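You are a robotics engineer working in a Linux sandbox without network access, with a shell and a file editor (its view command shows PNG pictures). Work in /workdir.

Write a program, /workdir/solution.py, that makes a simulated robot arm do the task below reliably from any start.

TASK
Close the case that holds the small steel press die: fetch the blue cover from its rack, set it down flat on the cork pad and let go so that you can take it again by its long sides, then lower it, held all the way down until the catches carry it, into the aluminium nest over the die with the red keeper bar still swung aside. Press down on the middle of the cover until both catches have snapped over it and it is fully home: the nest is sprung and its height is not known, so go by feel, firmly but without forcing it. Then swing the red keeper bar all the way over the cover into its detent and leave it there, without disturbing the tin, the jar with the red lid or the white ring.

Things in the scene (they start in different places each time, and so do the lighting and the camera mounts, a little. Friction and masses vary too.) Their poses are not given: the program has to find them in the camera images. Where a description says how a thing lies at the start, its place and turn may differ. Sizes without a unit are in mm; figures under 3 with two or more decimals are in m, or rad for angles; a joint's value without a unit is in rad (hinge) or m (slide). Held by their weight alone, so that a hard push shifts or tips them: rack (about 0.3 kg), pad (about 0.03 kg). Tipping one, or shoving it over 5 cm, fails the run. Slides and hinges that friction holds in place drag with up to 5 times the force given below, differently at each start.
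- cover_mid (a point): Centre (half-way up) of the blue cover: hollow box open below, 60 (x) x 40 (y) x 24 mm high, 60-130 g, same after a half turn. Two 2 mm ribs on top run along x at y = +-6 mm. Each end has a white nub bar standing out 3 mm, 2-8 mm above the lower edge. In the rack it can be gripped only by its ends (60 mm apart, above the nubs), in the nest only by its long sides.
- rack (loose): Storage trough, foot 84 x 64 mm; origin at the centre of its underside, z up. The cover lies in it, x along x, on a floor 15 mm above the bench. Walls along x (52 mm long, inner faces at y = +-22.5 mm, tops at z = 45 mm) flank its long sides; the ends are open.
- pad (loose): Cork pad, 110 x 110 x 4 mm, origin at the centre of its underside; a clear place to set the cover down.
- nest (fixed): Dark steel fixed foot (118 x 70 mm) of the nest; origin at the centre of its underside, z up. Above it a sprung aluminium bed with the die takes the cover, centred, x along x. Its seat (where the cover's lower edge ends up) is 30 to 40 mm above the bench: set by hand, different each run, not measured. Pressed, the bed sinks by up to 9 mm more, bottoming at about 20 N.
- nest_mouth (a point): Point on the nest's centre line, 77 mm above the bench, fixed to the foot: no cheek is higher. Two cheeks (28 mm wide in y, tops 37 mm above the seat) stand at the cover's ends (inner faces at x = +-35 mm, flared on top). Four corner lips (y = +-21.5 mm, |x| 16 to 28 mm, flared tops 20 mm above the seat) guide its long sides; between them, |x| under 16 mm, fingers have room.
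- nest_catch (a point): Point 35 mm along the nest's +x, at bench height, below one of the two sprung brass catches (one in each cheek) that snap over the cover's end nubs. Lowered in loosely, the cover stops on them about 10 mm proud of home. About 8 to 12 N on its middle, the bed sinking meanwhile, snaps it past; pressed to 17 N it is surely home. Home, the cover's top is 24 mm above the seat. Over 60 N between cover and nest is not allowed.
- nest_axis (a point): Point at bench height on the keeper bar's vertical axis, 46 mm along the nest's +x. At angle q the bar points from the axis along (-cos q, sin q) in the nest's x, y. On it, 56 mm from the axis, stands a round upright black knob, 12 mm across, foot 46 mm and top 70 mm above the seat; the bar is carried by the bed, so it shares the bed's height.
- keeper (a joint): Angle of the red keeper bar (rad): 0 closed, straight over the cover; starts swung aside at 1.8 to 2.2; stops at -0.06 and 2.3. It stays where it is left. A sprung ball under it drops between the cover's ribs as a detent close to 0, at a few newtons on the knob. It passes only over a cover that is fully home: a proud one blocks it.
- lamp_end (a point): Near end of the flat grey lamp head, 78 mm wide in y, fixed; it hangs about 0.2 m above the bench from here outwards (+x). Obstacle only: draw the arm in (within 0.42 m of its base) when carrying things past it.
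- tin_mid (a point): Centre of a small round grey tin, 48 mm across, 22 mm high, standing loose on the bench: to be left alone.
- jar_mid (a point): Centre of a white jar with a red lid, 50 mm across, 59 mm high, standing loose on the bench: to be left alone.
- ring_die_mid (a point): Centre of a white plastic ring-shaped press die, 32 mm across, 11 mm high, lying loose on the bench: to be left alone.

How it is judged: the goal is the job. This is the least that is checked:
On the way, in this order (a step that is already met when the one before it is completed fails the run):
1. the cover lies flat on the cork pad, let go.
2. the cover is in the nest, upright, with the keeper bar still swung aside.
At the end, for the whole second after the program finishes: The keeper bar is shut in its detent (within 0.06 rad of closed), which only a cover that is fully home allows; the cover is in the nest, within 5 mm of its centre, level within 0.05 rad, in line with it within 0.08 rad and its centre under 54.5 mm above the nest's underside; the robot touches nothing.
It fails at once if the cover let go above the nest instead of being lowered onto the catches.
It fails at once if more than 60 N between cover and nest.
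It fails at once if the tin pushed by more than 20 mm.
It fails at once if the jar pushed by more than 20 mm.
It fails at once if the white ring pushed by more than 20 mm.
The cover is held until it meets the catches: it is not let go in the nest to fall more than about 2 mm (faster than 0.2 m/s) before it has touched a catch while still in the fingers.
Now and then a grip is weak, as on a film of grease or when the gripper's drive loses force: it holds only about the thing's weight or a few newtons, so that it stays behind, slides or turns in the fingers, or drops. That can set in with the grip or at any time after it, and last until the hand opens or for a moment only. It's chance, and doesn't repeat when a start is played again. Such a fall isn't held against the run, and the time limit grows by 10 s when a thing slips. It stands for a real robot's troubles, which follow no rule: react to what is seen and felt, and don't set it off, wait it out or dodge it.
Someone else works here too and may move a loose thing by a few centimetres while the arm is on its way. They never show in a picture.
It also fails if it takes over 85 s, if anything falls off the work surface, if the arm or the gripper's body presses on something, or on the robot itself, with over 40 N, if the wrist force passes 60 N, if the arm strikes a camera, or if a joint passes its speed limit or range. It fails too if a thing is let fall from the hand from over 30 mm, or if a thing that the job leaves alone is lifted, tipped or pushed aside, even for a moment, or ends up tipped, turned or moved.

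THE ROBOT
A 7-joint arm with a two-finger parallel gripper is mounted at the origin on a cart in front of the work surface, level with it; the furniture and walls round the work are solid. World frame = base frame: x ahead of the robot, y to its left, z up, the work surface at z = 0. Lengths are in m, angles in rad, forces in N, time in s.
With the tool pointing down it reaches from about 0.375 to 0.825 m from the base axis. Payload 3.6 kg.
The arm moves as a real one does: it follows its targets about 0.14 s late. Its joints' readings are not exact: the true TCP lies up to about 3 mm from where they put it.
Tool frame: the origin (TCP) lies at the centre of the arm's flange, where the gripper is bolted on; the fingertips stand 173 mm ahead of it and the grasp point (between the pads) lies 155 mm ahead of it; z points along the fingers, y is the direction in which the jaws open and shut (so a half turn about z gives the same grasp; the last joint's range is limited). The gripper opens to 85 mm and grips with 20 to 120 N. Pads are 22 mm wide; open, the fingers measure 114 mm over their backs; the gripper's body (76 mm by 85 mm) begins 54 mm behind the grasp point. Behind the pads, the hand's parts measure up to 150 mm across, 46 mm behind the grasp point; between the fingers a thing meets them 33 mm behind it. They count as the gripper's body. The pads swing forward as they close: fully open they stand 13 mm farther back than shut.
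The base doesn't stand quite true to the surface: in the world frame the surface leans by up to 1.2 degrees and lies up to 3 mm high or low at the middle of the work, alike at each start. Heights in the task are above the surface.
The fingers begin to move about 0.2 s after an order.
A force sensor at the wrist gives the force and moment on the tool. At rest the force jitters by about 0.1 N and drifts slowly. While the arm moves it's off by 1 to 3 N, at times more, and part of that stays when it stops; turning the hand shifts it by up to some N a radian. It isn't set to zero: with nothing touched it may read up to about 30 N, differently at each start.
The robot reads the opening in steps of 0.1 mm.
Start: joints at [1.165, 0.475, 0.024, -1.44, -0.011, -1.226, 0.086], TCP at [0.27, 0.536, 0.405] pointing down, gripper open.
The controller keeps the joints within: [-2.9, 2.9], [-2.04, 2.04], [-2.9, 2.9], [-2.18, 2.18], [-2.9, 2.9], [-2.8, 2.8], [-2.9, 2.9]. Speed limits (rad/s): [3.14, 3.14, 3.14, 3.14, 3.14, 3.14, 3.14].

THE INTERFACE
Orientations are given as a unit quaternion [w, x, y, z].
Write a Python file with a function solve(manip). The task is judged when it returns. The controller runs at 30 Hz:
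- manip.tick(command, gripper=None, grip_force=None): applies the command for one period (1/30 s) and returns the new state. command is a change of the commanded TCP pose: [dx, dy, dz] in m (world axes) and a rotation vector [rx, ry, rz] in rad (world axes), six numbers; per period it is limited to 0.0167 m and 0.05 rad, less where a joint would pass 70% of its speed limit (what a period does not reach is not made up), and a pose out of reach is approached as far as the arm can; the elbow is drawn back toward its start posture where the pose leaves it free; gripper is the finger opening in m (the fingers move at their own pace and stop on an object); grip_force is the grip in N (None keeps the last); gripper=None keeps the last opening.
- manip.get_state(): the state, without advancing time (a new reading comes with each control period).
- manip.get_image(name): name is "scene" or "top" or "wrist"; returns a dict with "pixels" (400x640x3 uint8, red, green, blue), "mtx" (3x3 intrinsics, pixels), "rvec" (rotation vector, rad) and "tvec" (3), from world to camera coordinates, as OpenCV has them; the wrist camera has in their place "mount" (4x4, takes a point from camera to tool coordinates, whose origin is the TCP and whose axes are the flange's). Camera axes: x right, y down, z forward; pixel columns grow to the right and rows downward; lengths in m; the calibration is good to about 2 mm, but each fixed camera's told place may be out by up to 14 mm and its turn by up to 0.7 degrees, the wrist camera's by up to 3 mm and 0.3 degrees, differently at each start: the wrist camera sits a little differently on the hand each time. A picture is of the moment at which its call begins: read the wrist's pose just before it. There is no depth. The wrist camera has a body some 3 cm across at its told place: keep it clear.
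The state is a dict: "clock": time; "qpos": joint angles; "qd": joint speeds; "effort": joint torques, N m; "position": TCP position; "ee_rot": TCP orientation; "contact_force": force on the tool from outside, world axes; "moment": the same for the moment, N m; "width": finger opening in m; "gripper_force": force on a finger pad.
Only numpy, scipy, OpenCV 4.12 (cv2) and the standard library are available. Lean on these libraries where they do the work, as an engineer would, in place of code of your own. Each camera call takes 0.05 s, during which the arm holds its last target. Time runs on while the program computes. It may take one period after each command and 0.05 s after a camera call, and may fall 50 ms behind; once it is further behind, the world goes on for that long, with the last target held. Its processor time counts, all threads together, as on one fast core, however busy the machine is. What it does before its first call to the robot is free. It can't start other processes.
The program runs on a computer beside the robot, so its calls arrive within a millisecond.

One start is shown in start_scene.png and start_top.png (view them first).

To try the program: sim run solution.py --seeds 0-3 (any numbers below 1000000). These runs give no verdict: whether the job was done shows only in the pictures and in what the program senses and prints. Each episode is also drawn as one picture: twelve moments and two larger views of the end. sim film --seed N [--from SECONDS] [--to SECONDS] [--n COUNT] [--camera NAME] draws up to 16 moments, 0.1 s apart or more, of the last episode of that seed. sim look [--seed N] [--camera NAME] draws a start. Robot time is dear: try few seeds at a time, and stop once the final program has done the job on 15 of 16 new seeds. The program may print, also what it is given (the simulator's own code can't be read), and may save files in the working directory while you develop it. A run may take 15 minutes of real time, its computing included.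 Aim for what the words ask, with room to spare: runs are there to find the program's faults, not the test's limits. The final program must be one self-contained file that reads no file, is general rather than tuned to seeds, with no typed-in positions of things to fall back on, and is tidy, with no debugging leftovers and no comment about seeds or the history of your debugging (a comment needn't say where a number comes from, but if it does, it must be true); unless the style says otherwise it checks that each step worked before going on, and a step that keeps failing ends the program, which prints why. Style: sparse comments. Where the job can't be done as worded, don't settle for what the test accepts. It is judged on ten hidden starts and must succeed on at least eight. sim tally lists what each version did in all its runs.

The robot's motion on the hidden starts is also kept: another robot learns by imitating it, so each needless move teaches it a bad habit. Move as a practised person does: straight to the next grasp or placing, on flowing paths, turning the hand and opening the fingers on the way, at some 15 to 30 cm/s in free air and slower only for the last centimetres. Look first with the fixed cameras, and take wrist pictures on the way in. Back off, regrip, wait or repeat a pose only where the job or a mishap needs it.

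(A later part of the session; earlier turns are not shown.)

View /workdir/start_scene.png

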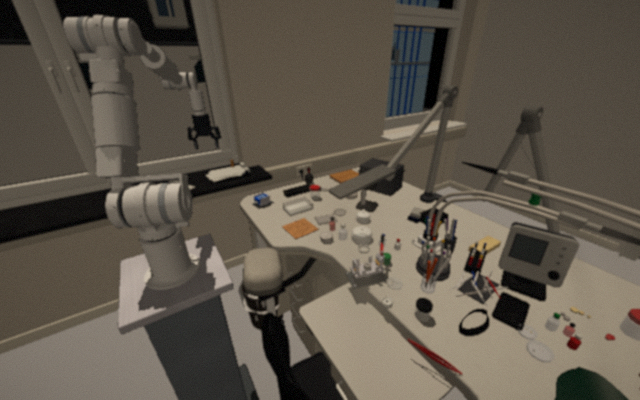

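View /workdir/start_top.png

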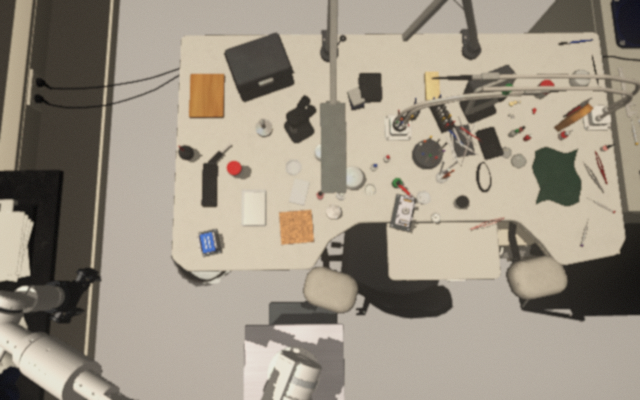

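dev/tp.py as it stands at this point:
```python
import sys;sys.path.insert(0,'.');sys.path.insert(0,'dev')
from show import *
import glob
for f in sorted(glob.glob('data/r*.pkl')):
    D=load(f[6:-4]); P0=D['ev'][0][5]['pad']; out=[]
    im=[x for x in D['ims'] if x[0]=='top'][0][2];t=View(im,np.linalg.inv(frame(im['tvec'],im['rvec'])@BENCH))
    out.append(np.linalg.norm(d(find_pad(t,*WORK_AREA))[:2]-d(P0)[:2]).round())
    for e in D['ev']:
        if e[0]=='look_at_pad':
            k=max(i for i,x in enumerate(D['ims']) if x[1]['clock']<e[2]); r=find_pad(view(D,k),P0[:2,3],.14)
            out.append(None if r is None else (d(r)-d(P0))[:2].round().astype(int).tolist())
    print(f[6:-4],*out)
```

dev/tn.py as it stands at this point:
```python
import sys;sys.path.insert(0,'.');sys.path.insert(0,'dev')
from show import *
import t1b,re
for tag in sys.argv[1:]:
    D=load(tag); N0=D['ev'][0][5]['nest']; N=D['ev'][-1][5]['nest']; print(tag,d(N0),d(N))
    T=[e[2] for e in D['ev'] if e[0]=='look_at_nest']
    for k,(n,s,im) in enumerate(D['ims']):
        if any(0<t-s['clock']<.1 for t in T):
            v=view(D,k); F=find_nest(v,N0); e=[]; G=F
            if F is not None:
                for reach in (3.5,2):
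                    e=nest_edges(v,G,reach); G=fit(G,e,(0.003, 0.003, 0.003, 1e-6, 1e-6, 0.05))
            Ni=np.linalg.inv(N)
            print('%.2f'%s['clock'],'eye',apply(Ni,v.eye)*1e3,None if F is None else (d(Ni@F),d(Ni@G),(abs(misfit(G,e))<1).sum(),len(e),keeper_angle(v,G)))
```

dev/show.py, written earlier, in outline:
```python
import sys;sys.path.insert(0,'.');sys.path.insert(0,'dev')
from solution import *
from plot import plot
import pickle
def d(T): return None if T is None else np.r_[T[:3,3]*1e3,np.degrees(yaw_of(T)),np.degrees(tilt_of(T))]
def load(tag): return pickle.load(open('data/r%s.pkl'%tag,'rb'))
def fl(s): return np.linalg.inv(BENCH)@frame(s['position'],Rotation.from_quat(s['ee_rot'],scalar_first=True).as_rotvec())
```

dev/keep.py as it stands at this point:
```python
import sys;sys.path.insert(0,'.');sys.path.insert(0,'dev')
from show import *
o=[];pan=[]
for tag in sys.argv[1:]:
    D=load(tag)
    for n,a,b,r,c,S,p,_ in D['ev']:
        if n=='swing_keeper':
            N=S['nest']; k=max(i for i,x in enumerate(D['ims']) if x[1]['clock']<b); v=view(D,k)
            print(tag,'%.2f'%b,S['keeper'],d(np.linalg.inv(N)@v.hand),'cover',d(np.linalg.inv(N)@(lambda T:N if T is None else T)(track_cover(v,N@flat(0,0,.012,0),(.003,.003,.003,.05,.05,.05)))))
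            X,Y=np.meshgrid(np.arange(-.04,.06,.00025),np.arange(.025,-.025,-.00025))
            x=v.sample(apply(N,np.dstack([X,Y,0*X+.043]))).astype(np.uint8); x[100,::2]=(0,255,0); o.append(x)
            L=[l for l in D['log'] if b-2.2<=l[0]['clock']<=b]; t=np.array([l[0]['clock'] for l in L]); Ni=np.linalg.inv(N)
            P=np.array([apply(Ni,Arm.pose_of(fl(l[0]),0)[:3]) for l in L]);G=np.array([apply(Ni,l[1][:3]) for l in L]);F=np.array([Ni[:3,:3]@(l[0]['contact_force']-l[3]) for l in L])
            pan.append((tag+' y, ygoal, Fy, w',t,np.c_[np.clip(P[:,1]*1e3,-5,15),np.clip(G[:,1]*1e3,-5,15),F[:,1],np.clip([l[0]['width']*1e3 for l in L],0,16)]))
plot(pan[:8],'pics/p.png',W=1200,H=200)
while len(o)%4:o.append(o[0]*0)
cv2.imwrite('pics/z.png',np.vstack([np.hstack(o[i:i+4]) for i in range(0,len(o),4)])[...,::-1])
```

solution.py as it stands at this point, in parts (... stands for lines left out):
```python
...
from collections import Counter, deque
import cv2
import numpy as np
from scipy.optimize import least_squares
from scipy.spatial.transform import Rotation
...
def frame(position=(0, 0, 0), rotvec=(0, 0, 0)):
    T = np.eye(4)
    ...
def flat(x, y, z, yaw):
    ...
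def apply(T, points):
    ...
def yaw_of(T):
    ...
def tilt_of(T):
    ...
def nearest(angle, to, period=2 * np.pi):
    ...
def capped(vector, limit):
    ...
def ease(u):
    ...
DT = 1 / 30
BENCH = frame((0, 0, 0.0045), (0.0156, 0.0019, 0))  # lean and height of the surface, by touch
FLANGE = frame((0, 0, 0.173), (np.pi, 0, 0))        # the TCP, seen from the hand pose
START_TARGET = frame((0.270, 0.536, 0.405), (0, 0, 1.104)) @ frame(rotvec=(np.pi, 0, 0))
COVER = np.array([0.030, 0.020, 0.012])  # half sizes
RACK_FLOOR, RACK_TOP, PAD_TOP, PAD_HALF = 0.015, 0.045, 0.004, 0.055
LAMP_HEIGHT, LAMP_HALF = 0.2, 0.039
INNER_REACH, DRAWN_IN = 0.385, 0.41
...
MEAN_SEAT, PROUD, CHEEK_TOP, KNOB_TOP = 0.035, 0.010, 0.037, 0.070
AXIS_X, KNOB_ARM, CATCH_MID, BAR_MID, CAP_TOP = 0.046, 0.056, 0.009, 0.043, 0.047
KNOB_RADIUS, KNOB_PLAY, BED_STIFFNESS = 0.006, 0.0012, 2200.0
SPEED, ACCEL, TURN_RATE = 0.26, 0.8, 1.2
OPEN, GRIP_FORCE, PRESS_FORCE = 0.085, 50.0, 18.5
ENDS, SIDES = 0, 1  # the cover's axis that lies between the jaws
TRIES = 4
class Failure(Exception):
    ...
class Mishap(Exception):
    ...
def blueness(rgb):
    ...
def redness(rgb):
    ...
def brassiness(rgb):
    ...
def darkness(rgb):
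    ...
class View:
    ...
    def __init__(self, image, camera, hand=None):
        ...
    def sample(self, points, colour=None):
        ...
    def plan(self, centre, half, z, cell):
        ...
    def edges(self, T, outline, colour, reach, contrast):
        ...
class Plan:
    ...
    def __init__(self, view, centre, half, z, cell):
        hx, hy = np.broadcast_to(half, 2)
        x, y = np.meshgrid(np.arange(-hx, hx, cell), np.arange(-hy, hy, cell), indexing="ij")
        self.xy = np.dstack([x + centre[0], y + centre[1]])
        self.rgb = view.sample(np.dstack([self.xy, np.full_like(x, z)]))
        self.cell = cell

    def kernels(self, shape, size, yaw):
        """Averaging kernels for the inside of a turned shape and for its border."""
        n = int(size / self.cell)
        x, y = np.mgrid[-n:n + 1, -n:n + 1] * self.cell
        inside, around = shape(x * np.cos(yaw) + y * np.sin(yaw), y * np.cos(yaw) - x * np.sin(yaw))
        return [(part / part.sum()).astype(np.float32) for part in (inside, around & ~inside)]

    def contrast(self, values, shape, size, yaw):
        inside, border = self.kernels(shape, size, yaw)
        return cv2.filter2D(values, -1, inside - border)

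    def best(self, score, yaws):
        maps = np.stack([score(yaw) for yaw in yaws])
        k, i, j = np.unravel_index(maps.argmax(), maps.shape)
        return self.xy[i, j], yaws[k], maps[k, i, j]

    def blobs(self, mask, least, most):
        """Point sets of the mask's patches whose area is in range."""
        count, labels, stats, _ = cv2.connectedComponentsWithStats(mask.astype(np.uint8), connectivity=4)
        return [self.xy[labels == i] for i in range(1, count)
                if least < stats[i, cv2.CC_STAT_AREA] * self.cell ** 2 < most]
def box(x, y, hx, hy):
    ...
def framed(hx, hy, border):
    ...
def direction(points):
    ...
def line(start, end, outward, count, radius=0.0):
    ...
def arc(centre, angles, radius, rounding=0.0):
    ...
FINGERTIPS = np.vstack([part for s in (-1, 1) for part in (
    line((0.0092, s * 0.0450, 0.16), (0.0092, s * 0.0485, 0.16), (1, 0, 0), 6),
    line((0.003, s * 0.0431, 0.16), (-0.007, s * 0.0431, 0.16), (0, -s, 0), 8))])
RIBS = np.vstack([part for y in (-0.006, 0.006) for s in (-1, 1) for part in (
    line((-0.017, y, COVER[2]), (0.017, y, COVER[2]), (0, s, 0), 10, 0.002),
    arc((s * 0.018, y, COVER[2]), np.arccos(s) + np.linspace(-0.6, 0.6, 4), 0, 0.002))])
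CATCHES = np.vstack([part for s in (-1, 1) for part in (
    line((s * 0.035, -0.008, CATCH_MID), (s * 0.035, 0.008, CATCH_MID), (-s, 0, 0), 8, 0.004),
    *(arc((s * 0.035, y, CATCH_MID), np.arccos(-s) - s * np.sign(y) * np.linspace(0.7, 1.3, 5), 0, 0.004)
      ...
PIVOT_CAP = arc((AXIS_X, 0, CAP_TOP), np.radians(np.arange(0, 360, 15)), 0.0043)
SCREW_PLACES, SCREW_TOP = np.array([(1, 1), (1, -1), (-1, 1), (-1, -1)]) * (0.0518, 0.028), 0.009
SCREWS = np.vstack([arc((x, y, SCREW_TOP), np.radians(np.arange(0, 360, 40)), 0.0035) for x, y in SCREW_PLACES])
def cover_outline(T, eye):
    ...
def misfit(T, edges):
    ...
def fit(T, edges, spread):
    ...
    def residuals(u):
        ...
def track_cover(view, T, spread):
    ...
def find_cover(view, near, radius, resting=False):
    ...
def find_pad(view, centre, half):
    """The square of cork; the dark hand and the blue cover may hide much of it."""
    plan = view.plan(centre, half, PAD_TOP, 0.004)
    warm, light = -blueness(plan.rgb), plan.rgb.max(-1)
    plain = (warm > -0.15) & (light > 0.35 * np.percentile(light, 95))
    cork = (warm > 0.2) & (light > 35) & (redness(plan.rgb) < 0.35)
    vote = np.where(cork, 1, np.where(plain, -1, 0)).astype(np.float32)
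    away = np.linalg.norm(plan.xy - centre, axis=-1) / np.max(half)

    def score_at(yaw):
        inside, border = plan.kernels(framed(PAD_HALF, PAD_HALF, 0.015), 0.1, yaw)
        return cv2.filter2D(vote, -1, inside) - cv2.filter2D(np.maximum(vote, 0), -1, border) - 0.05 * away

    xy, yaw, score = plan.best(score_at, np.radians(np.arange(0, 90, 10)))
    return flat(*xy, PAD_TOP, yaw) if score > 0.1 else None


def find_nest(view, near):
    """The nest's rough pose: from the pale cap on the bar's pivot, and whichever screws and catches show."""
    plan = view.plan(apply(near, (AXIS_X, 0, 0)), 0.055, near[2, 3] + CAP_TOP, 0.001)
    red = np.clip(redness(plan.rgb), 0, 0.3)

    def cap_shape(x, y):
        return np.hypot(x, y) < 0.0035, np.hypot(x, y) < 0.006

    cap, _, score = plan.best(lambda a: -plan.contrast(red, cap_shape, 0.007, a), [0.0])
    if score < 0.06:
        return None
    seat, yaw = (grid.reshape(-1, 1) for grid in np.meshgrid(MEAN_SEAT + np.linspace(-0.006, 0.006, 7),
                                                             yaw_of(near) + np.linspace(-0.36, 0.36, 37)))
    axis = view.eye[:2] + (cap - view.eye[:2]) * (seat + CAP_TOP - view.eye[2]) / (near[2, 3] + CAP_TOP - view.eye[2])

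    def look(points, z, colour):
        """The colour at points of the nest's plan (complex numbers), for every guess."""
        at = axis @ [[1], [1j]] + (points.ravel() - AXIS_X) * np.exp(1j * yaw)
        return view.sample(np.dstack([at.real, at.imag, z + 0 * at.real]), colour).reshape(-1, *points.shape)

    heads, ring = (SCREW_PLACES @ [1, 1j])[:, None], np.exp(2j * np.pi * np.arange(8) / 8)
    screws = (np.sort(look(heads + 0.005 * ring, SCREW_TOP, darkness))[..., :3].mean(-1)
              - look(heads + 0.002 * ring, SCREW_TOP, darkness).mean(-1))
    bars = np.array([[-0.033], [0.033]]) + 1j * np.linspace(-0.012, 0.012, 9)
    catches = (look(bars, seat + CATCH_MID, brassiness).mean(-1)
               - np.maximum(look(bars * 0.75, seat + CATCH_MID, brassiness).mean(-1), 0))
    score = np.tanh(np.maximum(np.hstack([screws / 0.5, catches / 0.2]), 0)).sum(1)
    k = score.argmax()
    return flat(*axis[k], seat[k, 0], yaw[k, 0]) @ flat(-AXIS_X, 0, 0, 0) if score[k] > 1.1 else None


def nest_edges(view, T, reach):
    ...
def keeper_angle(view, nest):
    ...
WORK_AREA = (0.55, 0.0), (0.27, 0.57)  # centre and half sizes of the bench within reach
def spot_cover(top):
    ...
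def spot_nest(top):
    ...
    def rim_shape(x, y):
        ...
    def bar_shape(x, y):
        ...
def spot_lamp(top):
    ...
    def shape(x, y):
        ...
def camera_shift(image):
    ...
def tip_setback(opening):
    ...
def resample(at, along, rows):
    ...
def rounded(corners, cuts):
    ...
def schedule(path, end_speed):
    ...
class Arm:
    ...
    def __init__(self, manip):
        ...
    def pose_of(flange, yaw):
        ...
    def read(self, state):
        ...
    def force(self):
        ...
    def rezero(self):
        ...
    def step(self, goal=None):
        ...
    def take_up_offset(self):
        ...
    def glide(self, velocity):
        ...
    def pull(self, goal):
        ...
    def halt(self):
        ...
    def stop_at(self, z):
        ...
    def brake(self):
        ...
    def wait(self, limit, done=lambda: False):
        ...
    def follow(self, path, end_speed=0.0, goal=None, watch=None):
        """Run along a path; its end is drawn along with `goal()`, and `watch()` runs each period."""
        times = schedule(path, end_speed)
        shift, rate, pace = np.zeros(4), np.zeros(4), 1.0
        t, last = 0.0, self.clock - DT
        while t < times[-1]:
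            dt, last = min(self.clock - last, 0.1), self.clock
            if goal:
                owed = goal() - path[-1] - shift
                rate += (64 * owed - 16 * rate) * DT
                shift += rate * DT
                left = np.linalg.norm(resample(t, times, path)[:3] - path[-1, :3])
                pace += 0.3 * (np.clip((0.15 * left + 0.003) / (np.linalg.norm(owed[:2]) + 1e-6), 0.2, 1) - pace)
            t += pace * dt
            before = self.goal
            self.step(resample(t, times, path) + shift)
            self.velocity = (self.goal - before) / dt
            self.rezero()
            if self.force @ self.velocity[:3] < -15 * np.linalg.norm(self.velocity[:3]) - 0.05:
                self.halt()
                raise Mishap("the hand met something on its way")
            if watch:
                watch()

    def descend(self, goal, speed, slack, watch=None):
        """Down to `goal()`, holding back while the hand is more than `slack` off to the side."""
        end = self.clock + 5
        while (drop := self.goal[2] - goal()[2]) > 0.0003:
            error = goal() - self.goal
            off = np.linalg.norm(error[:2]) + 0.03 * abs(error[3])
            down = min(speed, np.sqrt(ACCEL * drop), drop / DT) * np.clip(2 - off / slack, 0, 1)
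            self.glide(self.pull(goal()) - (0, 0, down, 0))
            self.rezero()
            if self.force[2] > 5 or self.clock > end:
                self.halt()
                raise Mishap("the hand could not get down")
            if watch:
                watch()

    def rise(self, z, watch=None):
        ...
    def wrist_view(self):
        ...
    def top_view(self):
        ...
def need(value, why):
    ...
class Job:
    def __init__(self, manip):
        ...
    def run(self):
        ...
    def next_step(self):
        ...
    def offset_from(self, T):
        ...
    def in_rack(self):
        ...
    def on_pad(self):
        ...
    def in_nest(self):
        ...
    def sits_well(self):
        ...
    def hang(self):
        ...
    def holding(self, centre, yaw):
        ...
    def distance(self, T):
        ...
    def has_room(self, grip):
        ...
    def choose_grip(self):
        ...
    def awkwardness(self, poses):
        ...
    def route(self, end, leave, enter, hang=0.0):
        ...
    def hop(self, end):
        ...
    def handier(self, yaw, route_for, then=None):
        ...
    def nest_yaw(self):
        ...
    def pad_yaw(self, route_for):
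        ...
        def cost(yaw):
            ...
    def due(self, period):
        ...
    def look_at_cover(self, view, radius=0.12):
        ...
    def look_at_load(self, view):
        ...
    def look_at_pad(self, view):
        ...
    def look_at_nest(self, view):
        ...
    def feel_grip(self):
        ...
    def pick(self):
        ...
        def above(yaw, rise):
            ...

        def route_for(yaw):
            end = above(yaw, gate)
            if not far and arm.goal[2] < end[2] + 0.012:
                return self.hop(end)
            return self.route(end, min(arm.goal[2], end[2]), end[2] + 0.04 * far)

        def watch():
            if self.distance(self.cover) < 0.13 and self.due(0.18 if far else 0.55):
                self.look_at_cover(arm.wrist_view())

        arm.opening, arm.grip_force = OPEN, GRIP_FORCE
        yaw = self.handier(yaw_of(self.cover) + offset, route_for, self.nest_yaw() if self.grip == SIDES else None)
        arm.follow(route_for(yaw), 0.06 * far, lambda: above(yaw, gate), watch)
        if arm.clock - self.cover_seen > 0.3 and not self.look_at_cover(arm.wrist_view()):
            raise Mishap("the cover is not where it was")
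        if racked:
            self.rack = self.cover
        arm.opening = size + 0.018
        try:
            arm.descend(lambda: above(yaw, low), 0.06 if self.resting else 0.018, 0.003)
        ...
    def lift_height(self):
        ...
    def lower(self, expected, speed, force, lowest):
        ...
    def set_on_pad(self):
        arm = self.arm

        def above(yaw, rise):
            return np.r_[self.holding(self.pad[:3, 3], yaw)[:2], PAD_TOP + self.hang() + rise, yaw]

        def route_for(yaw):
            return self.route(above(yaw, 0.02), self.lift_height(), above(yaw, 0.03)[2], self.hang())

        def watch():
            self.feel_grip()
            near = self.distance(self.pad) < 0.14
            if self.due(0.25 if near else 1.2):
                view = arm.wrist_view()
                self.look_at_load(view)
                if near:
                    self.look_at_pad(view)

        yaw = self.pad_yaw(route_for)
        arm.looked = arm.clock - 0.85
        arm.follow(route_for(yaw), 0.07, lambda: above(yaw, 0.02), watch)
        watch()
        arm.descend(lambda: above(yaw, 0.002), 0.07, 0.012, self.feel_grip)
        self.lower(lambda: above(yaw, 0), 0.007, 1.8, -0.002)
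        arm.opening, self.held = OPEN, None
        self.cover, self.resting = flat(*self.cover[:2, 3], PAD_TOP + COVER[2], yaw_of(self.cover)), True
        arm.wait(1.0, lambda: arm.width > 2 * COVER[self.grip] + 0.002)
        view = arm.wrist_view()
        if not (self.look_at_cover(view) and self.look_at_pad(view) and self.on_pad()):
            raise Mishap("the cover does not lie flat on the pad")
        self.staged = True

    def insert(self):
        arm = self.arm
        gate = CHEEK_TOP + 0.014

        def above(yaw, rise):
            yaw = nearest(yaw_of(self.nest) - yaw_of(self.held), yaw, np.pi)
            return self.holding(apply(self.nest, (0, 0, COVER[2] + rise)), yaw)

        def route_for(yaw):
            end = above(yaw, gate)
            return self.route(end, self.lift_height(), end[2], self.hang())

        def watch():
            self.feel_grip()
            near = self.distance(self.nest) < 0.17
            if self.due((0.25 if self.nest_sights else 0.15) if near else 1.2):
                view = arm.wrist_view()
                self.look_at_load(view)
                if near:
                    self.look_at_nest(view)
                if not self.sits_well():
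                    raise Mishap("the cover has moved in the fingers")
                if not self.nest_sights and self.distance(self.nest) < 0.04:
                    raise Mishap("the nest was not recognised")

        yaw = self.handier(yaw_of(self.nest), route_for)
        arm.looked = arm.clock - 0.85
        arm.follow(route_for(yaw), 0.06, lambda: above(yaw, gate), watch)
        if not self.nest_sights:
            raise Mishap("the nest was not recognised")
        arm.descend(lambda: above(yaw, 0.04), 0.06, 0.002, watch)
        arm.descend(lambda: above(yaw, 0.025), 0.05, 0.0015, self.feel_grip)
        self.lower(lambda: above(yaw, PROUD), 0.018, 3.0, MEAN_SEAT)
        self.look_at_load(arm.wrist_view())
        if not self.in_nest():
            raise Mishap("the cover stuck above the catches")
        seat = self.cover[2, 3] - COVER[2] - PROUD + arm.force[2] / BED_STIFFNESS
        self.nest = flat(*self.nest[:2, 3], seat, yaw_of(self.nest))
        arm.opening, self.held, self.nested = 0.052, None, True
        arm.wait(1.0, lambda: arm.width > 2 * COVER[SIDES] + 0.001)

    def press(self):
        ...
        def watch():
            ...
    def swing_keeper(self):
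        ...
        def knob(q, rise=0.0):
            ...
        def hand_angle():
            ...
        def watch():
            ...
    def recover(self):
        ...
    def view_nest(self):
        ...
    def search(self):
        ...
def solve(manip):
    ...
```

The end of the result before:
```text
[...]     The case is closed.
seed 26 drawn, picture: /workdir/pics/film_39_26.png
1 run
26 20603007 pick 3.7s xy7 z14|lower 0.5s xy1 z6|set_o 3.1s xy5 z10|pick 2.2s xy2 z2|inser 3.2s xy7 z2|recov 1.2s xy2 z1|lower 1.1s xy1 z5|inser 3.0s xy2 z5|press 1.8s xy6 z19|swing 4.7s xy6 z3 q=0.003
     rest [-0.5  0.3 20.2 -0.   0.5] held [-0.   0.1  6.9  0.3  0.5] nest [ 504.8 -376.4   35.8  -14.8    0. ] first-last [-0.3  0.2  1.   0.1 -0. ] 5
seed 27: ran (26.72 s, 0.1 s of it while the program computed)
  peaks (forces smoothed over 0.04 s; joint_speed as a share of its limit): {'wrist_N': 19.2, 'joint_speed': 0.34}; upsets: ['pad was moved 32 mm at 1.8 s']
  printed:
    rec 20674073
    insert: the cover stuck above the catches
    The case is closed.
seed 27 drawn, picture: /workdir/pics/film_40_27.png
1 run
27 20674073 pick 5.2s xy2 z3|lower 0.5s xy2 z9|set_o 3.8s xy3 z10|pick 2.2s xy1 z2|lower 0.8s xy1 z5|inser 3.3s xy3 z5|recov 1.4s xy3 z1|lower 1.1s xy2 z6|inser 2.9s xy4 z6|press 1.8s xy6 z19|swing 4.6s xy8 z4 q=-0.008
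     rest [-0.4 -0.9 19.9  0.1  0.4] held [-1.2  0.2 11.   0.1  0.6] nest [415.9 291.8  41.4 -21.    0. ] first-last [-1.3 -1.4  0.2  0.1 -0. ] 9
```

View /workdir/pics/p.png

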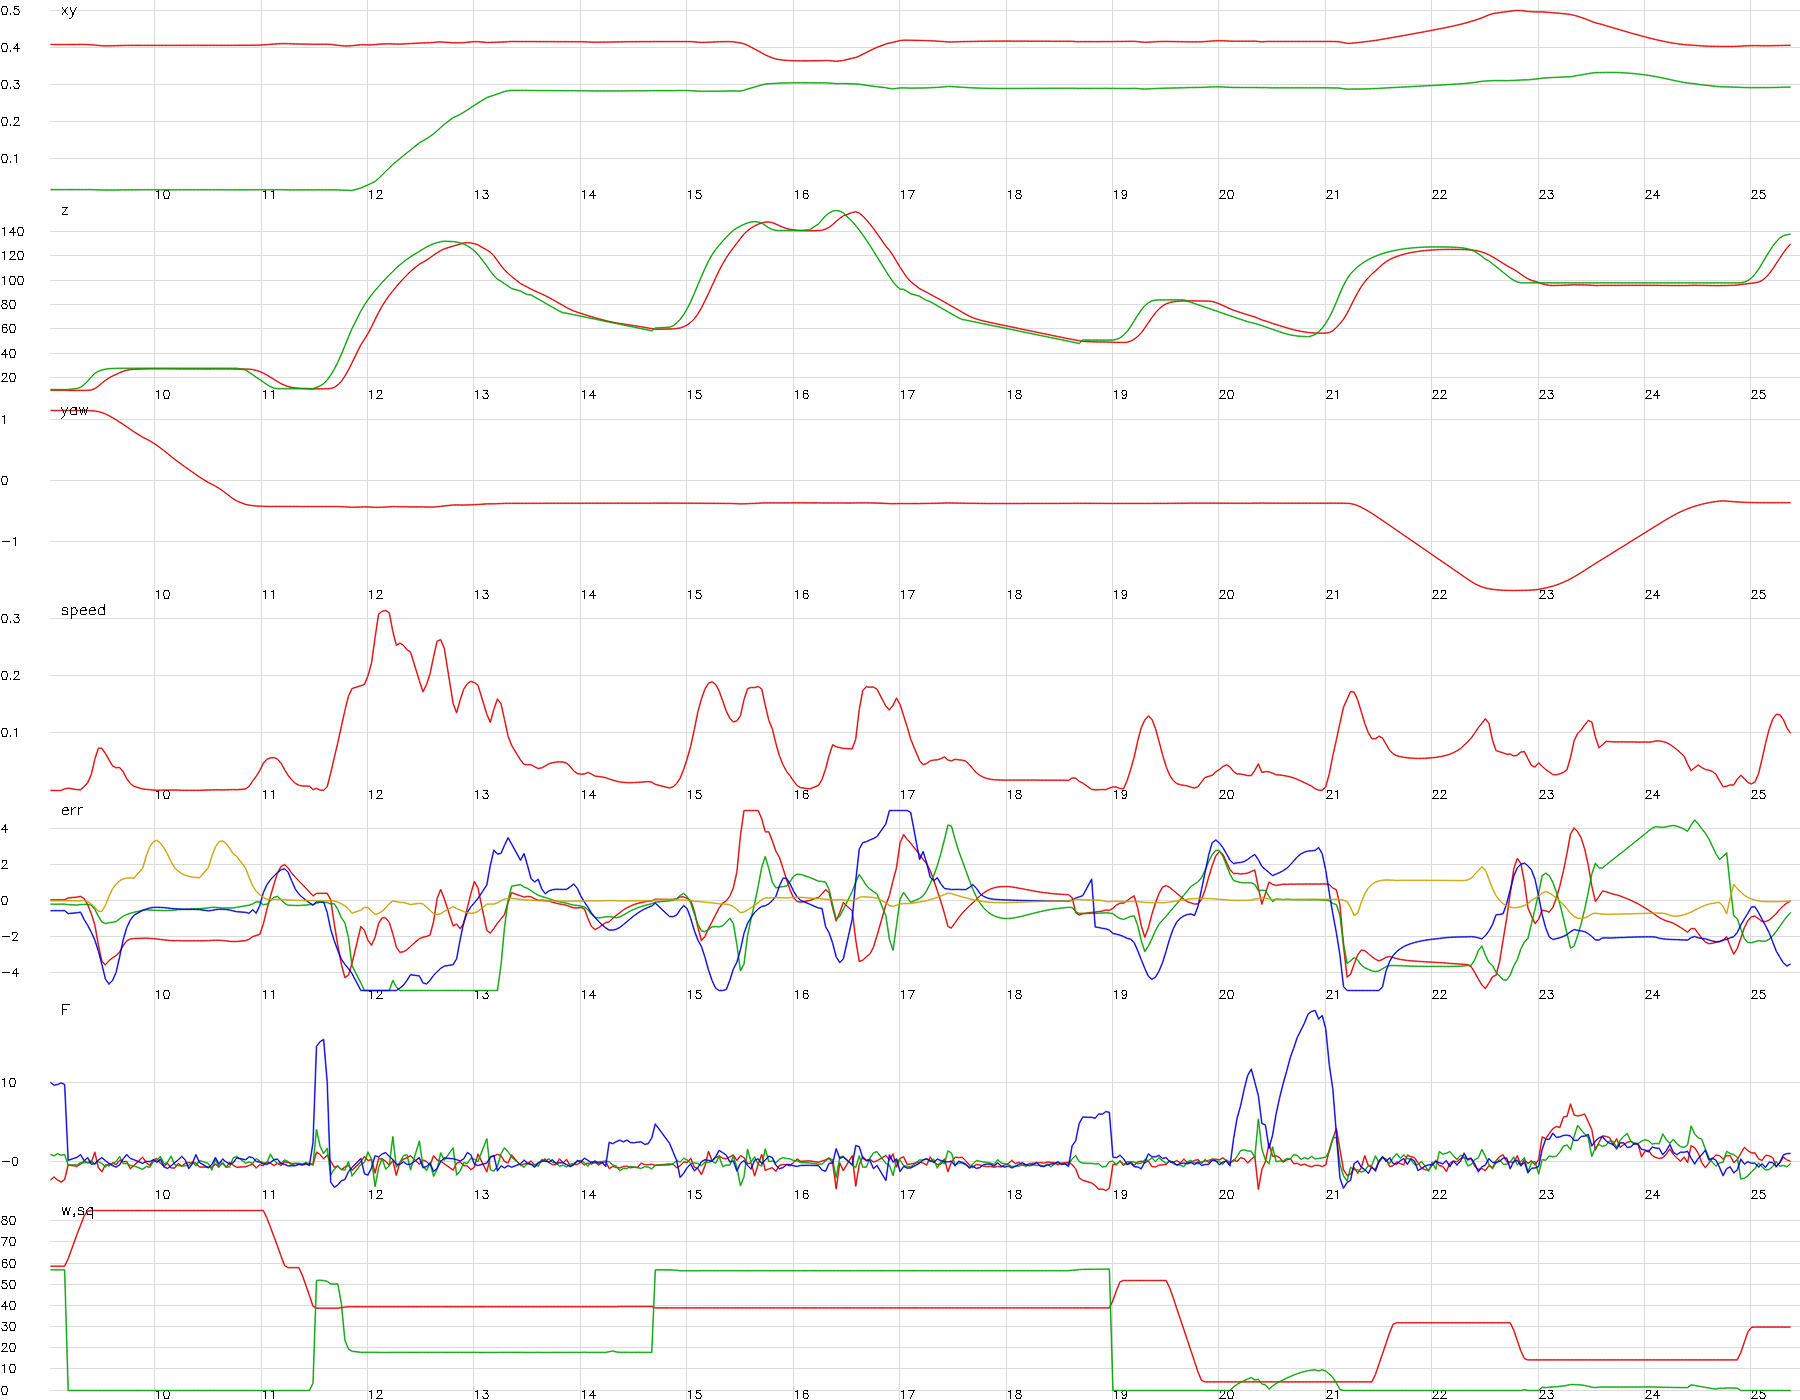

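```bash
cd /workdir; python3 - <<'E'
s=open('solution.py').read()
def rep(a,b,n=1):
    global s
    assert s.count(a)>=1,a
    s=s.replace(a,b)
def between(a,b,new):
    global s
    i=s.index(a);j=s.index(b,i); s=s[:i]+new+s[j:]
between("    def kernels(self","    def best(",'''    def contrast(self, values, shape, size, yaw):
        """At each cell, the mean of `values` inside a turned shape less the mean in its border."""
        n = int(size / self.cell)
        x, y = np.mgrid[-n:n + 1, -n:n + 1] * self.cell
        inside, around = shape(x * np.cos(yaw) + y * np.sin(yaw), y * np.cos(yaw) - x * np.sin(yaw))
        border = around & ~inside
        return cv2.filter2D(values, -1, (inside / inside.sum() - border / border.sum()).astype(np.float32))

''')
between("    plain = (warm > -0.15)","def find_nest",'''    covered = cv2.dilate((warm < -0.2).astype(np.uint8), np.ones((5, 5))) > 0
    plain = ~covered & (light > 0.35 * np.percentile(light, 95))
    cork = (warm > 0.2) & (light > 35) & (redness(plan.rgb) < 0.35)
    vote = np.where(cork, 1, np.where(plain, -1, 0)).astype(np.float32)
    doubt = 0.15 * np.linalg.norm(plan.xy - centre, axis=-1) / np.max(half)
    doubt += 2 * (cv2.blur(cork.astype(np.float32), (27, 27)) < 0.15)
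    shape = framed(PAD_HALF, PAD_HALF, 0.015)
    xy, yaw, score = plan.best(lambda a: plan.contrast(vote, shape, 0.1, a) - doubt, np.radians(np.arange(0, 90, 10)))
    return flat(*xy, PAD_TOP, yaw) if score > 0.45 else None


''')
open('solution.py','w').write(s)
E
python3 dev/tp.py;  python3 dev/tn.py 20603007 | sed 's/array//g;s/np.\(int\|float\)64//g'; python3 dev/show.py 20603007 11 14 >/dev/null
```

View /workdir/pics/w.png

```text
19181960 0.0
19234257 0.0 None [4, -8]
19447353 0.0 [8, -20] [8, -16] [8, -12] [8, -16]
19447484 4.0 [8, -12] [8, -12] [8, -12] [8, -12]
19447528 0.0 [8, -12] [12, -4] [12, 0] [12, -4]
19447845 4.0 [-12, 28] [-12, 32] [-12, 32] [-12, 32]
19618360 4.0 None None [8, 12] [8, 12]
19618564 0.0 [8, 0] [4, 0] [4, 0]
19618662 0.0 None [12, 12] [-4, 4] [-4, 4]
19618810 0.0 [0, 4] [0, 4] [0, 8] [0, 4]
19662720 0.0 None [20, -8] [-12, -20] [-16, -24]
19666028 0.0 None [0, -8] [0, -8]
19838892 4.0 None None [8, 12] [8, 12] [8, 12]
19839199 4.0 [4, -12] [8, -12] [8, -12] [8, -12]
19839444 0.0 [0, 4] [0, 4] [0, 8] [0, 4]
19839637 0.0 None [20, 4] [20, 4] [20, 4]
19903241 0.0 None None [-4, -8] [-4, -8]
19910025 0.0 None [12, 12] None [-4, -36]
19916302 0.0 [4, -12] [4, -12] [4, -12] [4, -12]
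19945954 0.0 [0, -8] [0, -8] [0, -8] [0, -8]
20087998 0.0 [12, -8] [12, -4] [16, -8] [16, -8]
20088495 0.0 [-8, -12] [-8, -12] [-8, -12] [-8, -12]
20088522 4.0 None [28, 8] [28, 8] [28, 8] [28, 8]
20088636 0.0 [24, 8] [28, 8] [28, 8] [28, 8]
20314357 0.0 [-4, 4] [-4, 48] None None None
20314586 0.0
20314841 0.0
20314863 0.0
20440725 0.0
20441054 0.0 [20, 4] [20, 8] [20, 8] [16, 4]
20603007 0.0 [12, -4] [12, -4] [12, -4] [12, -4]
20674073 0.0 [-36, 20] [-32, 24] [-32, 24] [-32, 24]
20603007 [ 484. -366.   35.  -12.    0.] [ 504.8 -376.4   36.4  -14.8    0. ]
0.017 11.73 eye [-67.1 140.7 210.2] None
0.032 11.95 eye [-33.7 112.1 227.3] None
0.146 12.17 eye [ -1.4  74.7 233.3] None
0.107 12.38 eye [ 26.9  48.2 229.4] None
0.192 13.58 eye [ -3.8  27.8 240.9] (([-0.4,  0.1, -1.4,  0.5,  0. ]), ([-0.3,  0.1,  0.4,  0.1,  0. ]), (83), 87, (1.9459388107804223))
0.186 13.67 eye [ -3.9  27.8 240.7] (([-0.4,  0.1, -1.4,  0.5,  0. ]), ([-0.4,  0.1,  0.6,  0.1,  0. ]), (83), 85, (1.9454495973048407))
0.169 13.98 eye [ -2.9  27.1 253.3] (([ 0.3,  0.6,  0.6, -0.6,  0. ]), ([ 0.4,  0.1,  2.6, -0. ,  0. ]), (80), 84, (1.969448498301348))
0.106 14.30 eye [ 41.8  23.8 249. ] None
0.175 14.62 eye [ 72.6  21.5 210.8] None
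```

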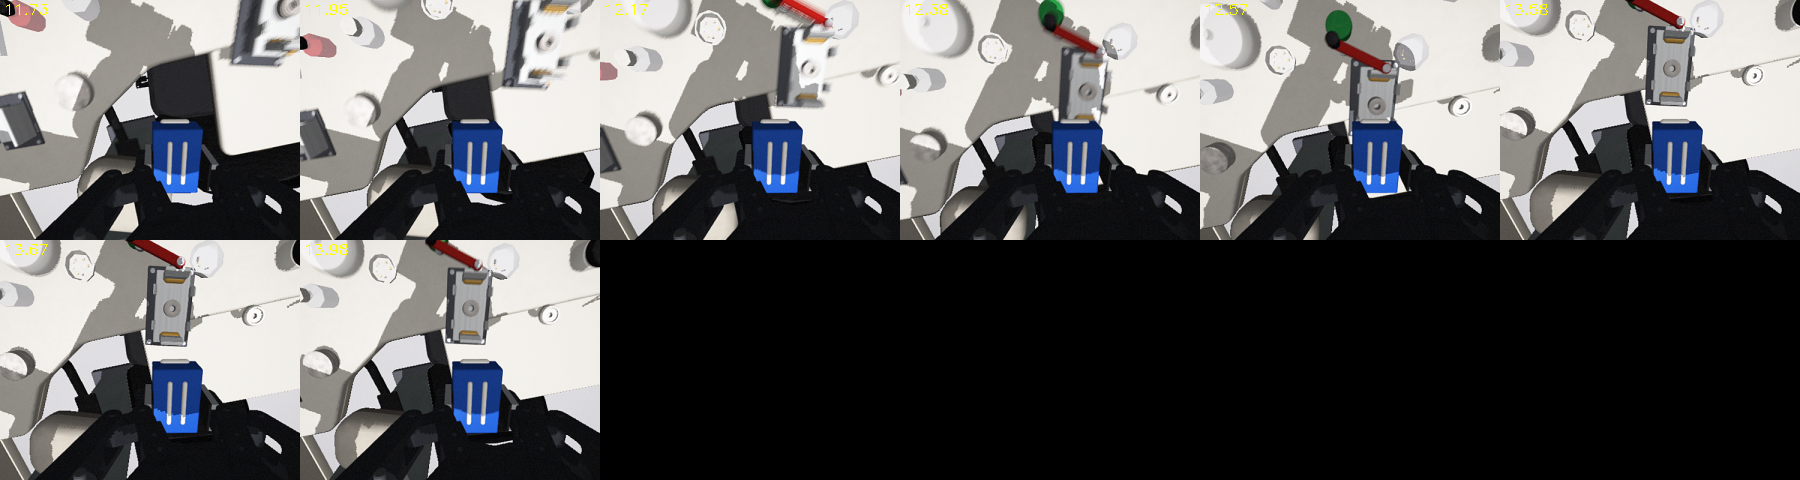

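```bash
cd /workdir; python3 - <<'E'
s=open('solution.py').read()
def rep(a,b,n=1):
    global s
    assert s.count(a)>=1,a
    s=s.replace(a,b)
def between(a,b,new):
    global s
    i=s.index(a);j=s.index(b,i); s=s[:i]+new+s[j:]
rep('''        """Run along a path; its end is drawn along with `goal()`, and `watch()` runs each period."""''','''        """Run along a path whose end is drawn along with `goal()`.

        `watch()` runs each period and returns true to have the arm ease off.
        """''')
rep("shift, rate, pace = np.zeros(4), np.zeros(4), 1.0","shift, rate, pace, easy = np.zeros(4), np.zeros(4), 1.0, False")
rep("pace += 0.3 * (np.clip((0.15 * left + 0.003) / (np.linalg.norm(owed[:2]) + 1e-6), 0.2, 1) - pace)","wanted = (0.15 * left + 0.003) / (np.linalg.norm(owed[:2]) + 1e-6)\n                pace += 0.3 * (np.clip(wanted, 0.2, 0.35 if easy else 1) - pace)")
rep('''                raise Mishap("the hand met something on its way")
            if watch:
                watch()''','''                raise Mishap("the hand met something on its way")
            easy = watch and watch()''')
rep('''                if not self.nest_sights and self.distance(self.nest) < 0.04:
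                    raise Mishap("the nest was not recognised")
''','''                if not self.nest_sights and self.distance(self.nest) < 0.025:
                    raise Mishap("the nest was not recognised")
            return not self.nest_sights and self.distance(self.nest) < 0.09  # for sharper pictures
''')
rep("gate = CHEEK_TOP + 0.014","gate = CAP_TOP + 0.007")
rep('''        def watch():
            self.feel_grip()
            near = self.distance(self.pad) < 0.14
            if self.due(0.25 if near else 1.2):
                view = arm.wrist_view()
                self.look_at_load(view)
                if near:
                    self.look_at_pad(view)
''','''        def watch():
            self.feel_grip()
            near = self.distance(self.pad) < 0.12
            if self.due(0.25 if near else 1.2):
                view = arm.wrist_view()
                self.look_at_load(view)
                if near:
                    self.look_at_pad(view)
''')
rep('''        watch()
        arm.descend(lambda: above(yaw, 0.002), 0.07, 0.012, self.feel_grip)''','''        arm.descend(lambda: above(yaw, 0.008), 0.07, 0.012, watch, onward=True)
        arm.descend(lambda: above(yaw, 0.002), 0.07, 0.012, self.feel_grip)''')
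rep("arm.descend(lambda: above(yaw, 0.04), 0.06, 0.002, watch)","arm.descend(lambda: above(yaw, 0.04), 0.06, 0.002, watch, onward=True)")
rep("def descend(self, goal, speed, slack, watch=None):","def descend(self, goal, speed, slack, watch=None, onward=False):")
rep("            down = min(speed, np.sqrt(ACCEL * drop), drop / DT) * np.clip(2 - off / slack, 0, 1)\n            self.glide(self.pull(goal()) - (0, 0, down, 0))","            down = speed if onward else min(speed, np.sqrt(ACCEL * drop), drop / DT)\n            self.glide(self.pull(goal()) - (0, 0, down * np.clip(2 - off / slack, 0, 1), 0))")
open('solution.py','w').write(s)
E
python3 - <<'E'
import sys;sys.path.insert(0,'.');sys.path.insert(0,'dev')
from show import *
import solution as so
src=open('solution.py').read().replace("    k = score.argmax()\n","    k = score.argmax(); print('cap',apply(np.linalg.inv(TRUE),np.r_[cap,0])[:2]*1e3,'score %.2f'%score[k],screws[k]*100,catches[k]*100,seat[k]*1e3,np.degrees(yaw[k]))\n")
g={};exec(src,g)
D=load('20603007');g['TRUE']=D['ev'][-1][5]['nest'];o=[]
for k,x in enumerate(D['ims']):
    if 12.1<x[1]['clock']<12.6 or 14.2<x[1]['clock']<14.7:
        v=view(D,k);print('%.2f'%x[1]['clock'],d(g['find_nest'](v,D['ev'][0][5]['nest'])))
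        o.append(cv2.resize(x[2]['pixels'][:260,280:460],None,fx=2,fy=2,interpolation=cv2.INTER_CUBIC))
cv2.imwrite('pics/z.png',np.hstack(o)[...,::-1])
E
```

View /workdir/pics/z.png

```text
cap [68.7 46. ] score 0.19 [ -0.9 -13.4 -41.6   6.8] [-1.9  1.2] [41.] [-0.5]
12.17 None
cap [68.  48.9] score 0.17 [ -0.7 -17.5   6.3 -14.5] [-0.9  0.9] [39.] [7.5]
12.38 None
cap [46.8 -0.2] score 2.55 [57.  40.9  7.5 -3.2] [-33.4  30.4] [31.] [-15.4]
12.57 [ 505.5 -377.1   31.   -15.4    0. ]
cap [71.  37.3] score 0.23 [-45.   -1.1  -1.2  -4. ] [-1.4  4.6] [29.] [-6.3]
14.30 None
cap [46.8 -0.2] score 0.78 [-0.8 34.3  1.2  8. ] [-26.5  -0.8] [33.] [-13.1]
14.62 None
```

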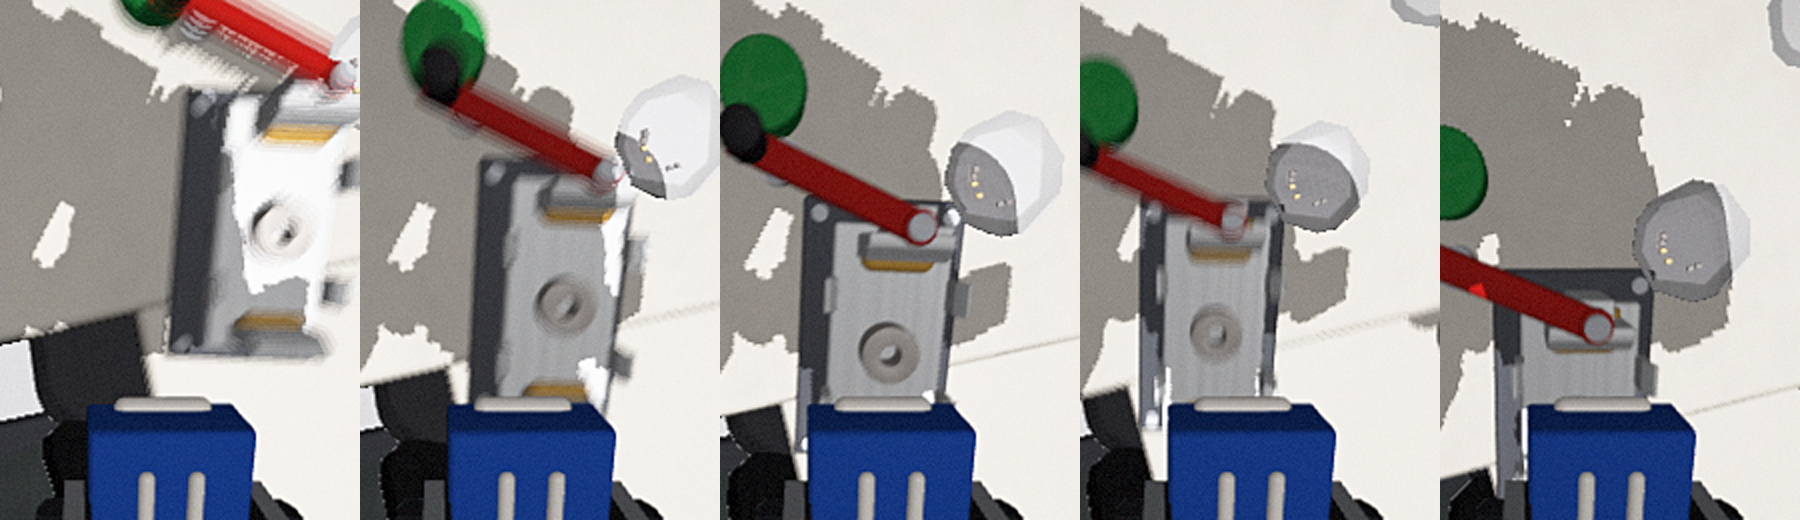

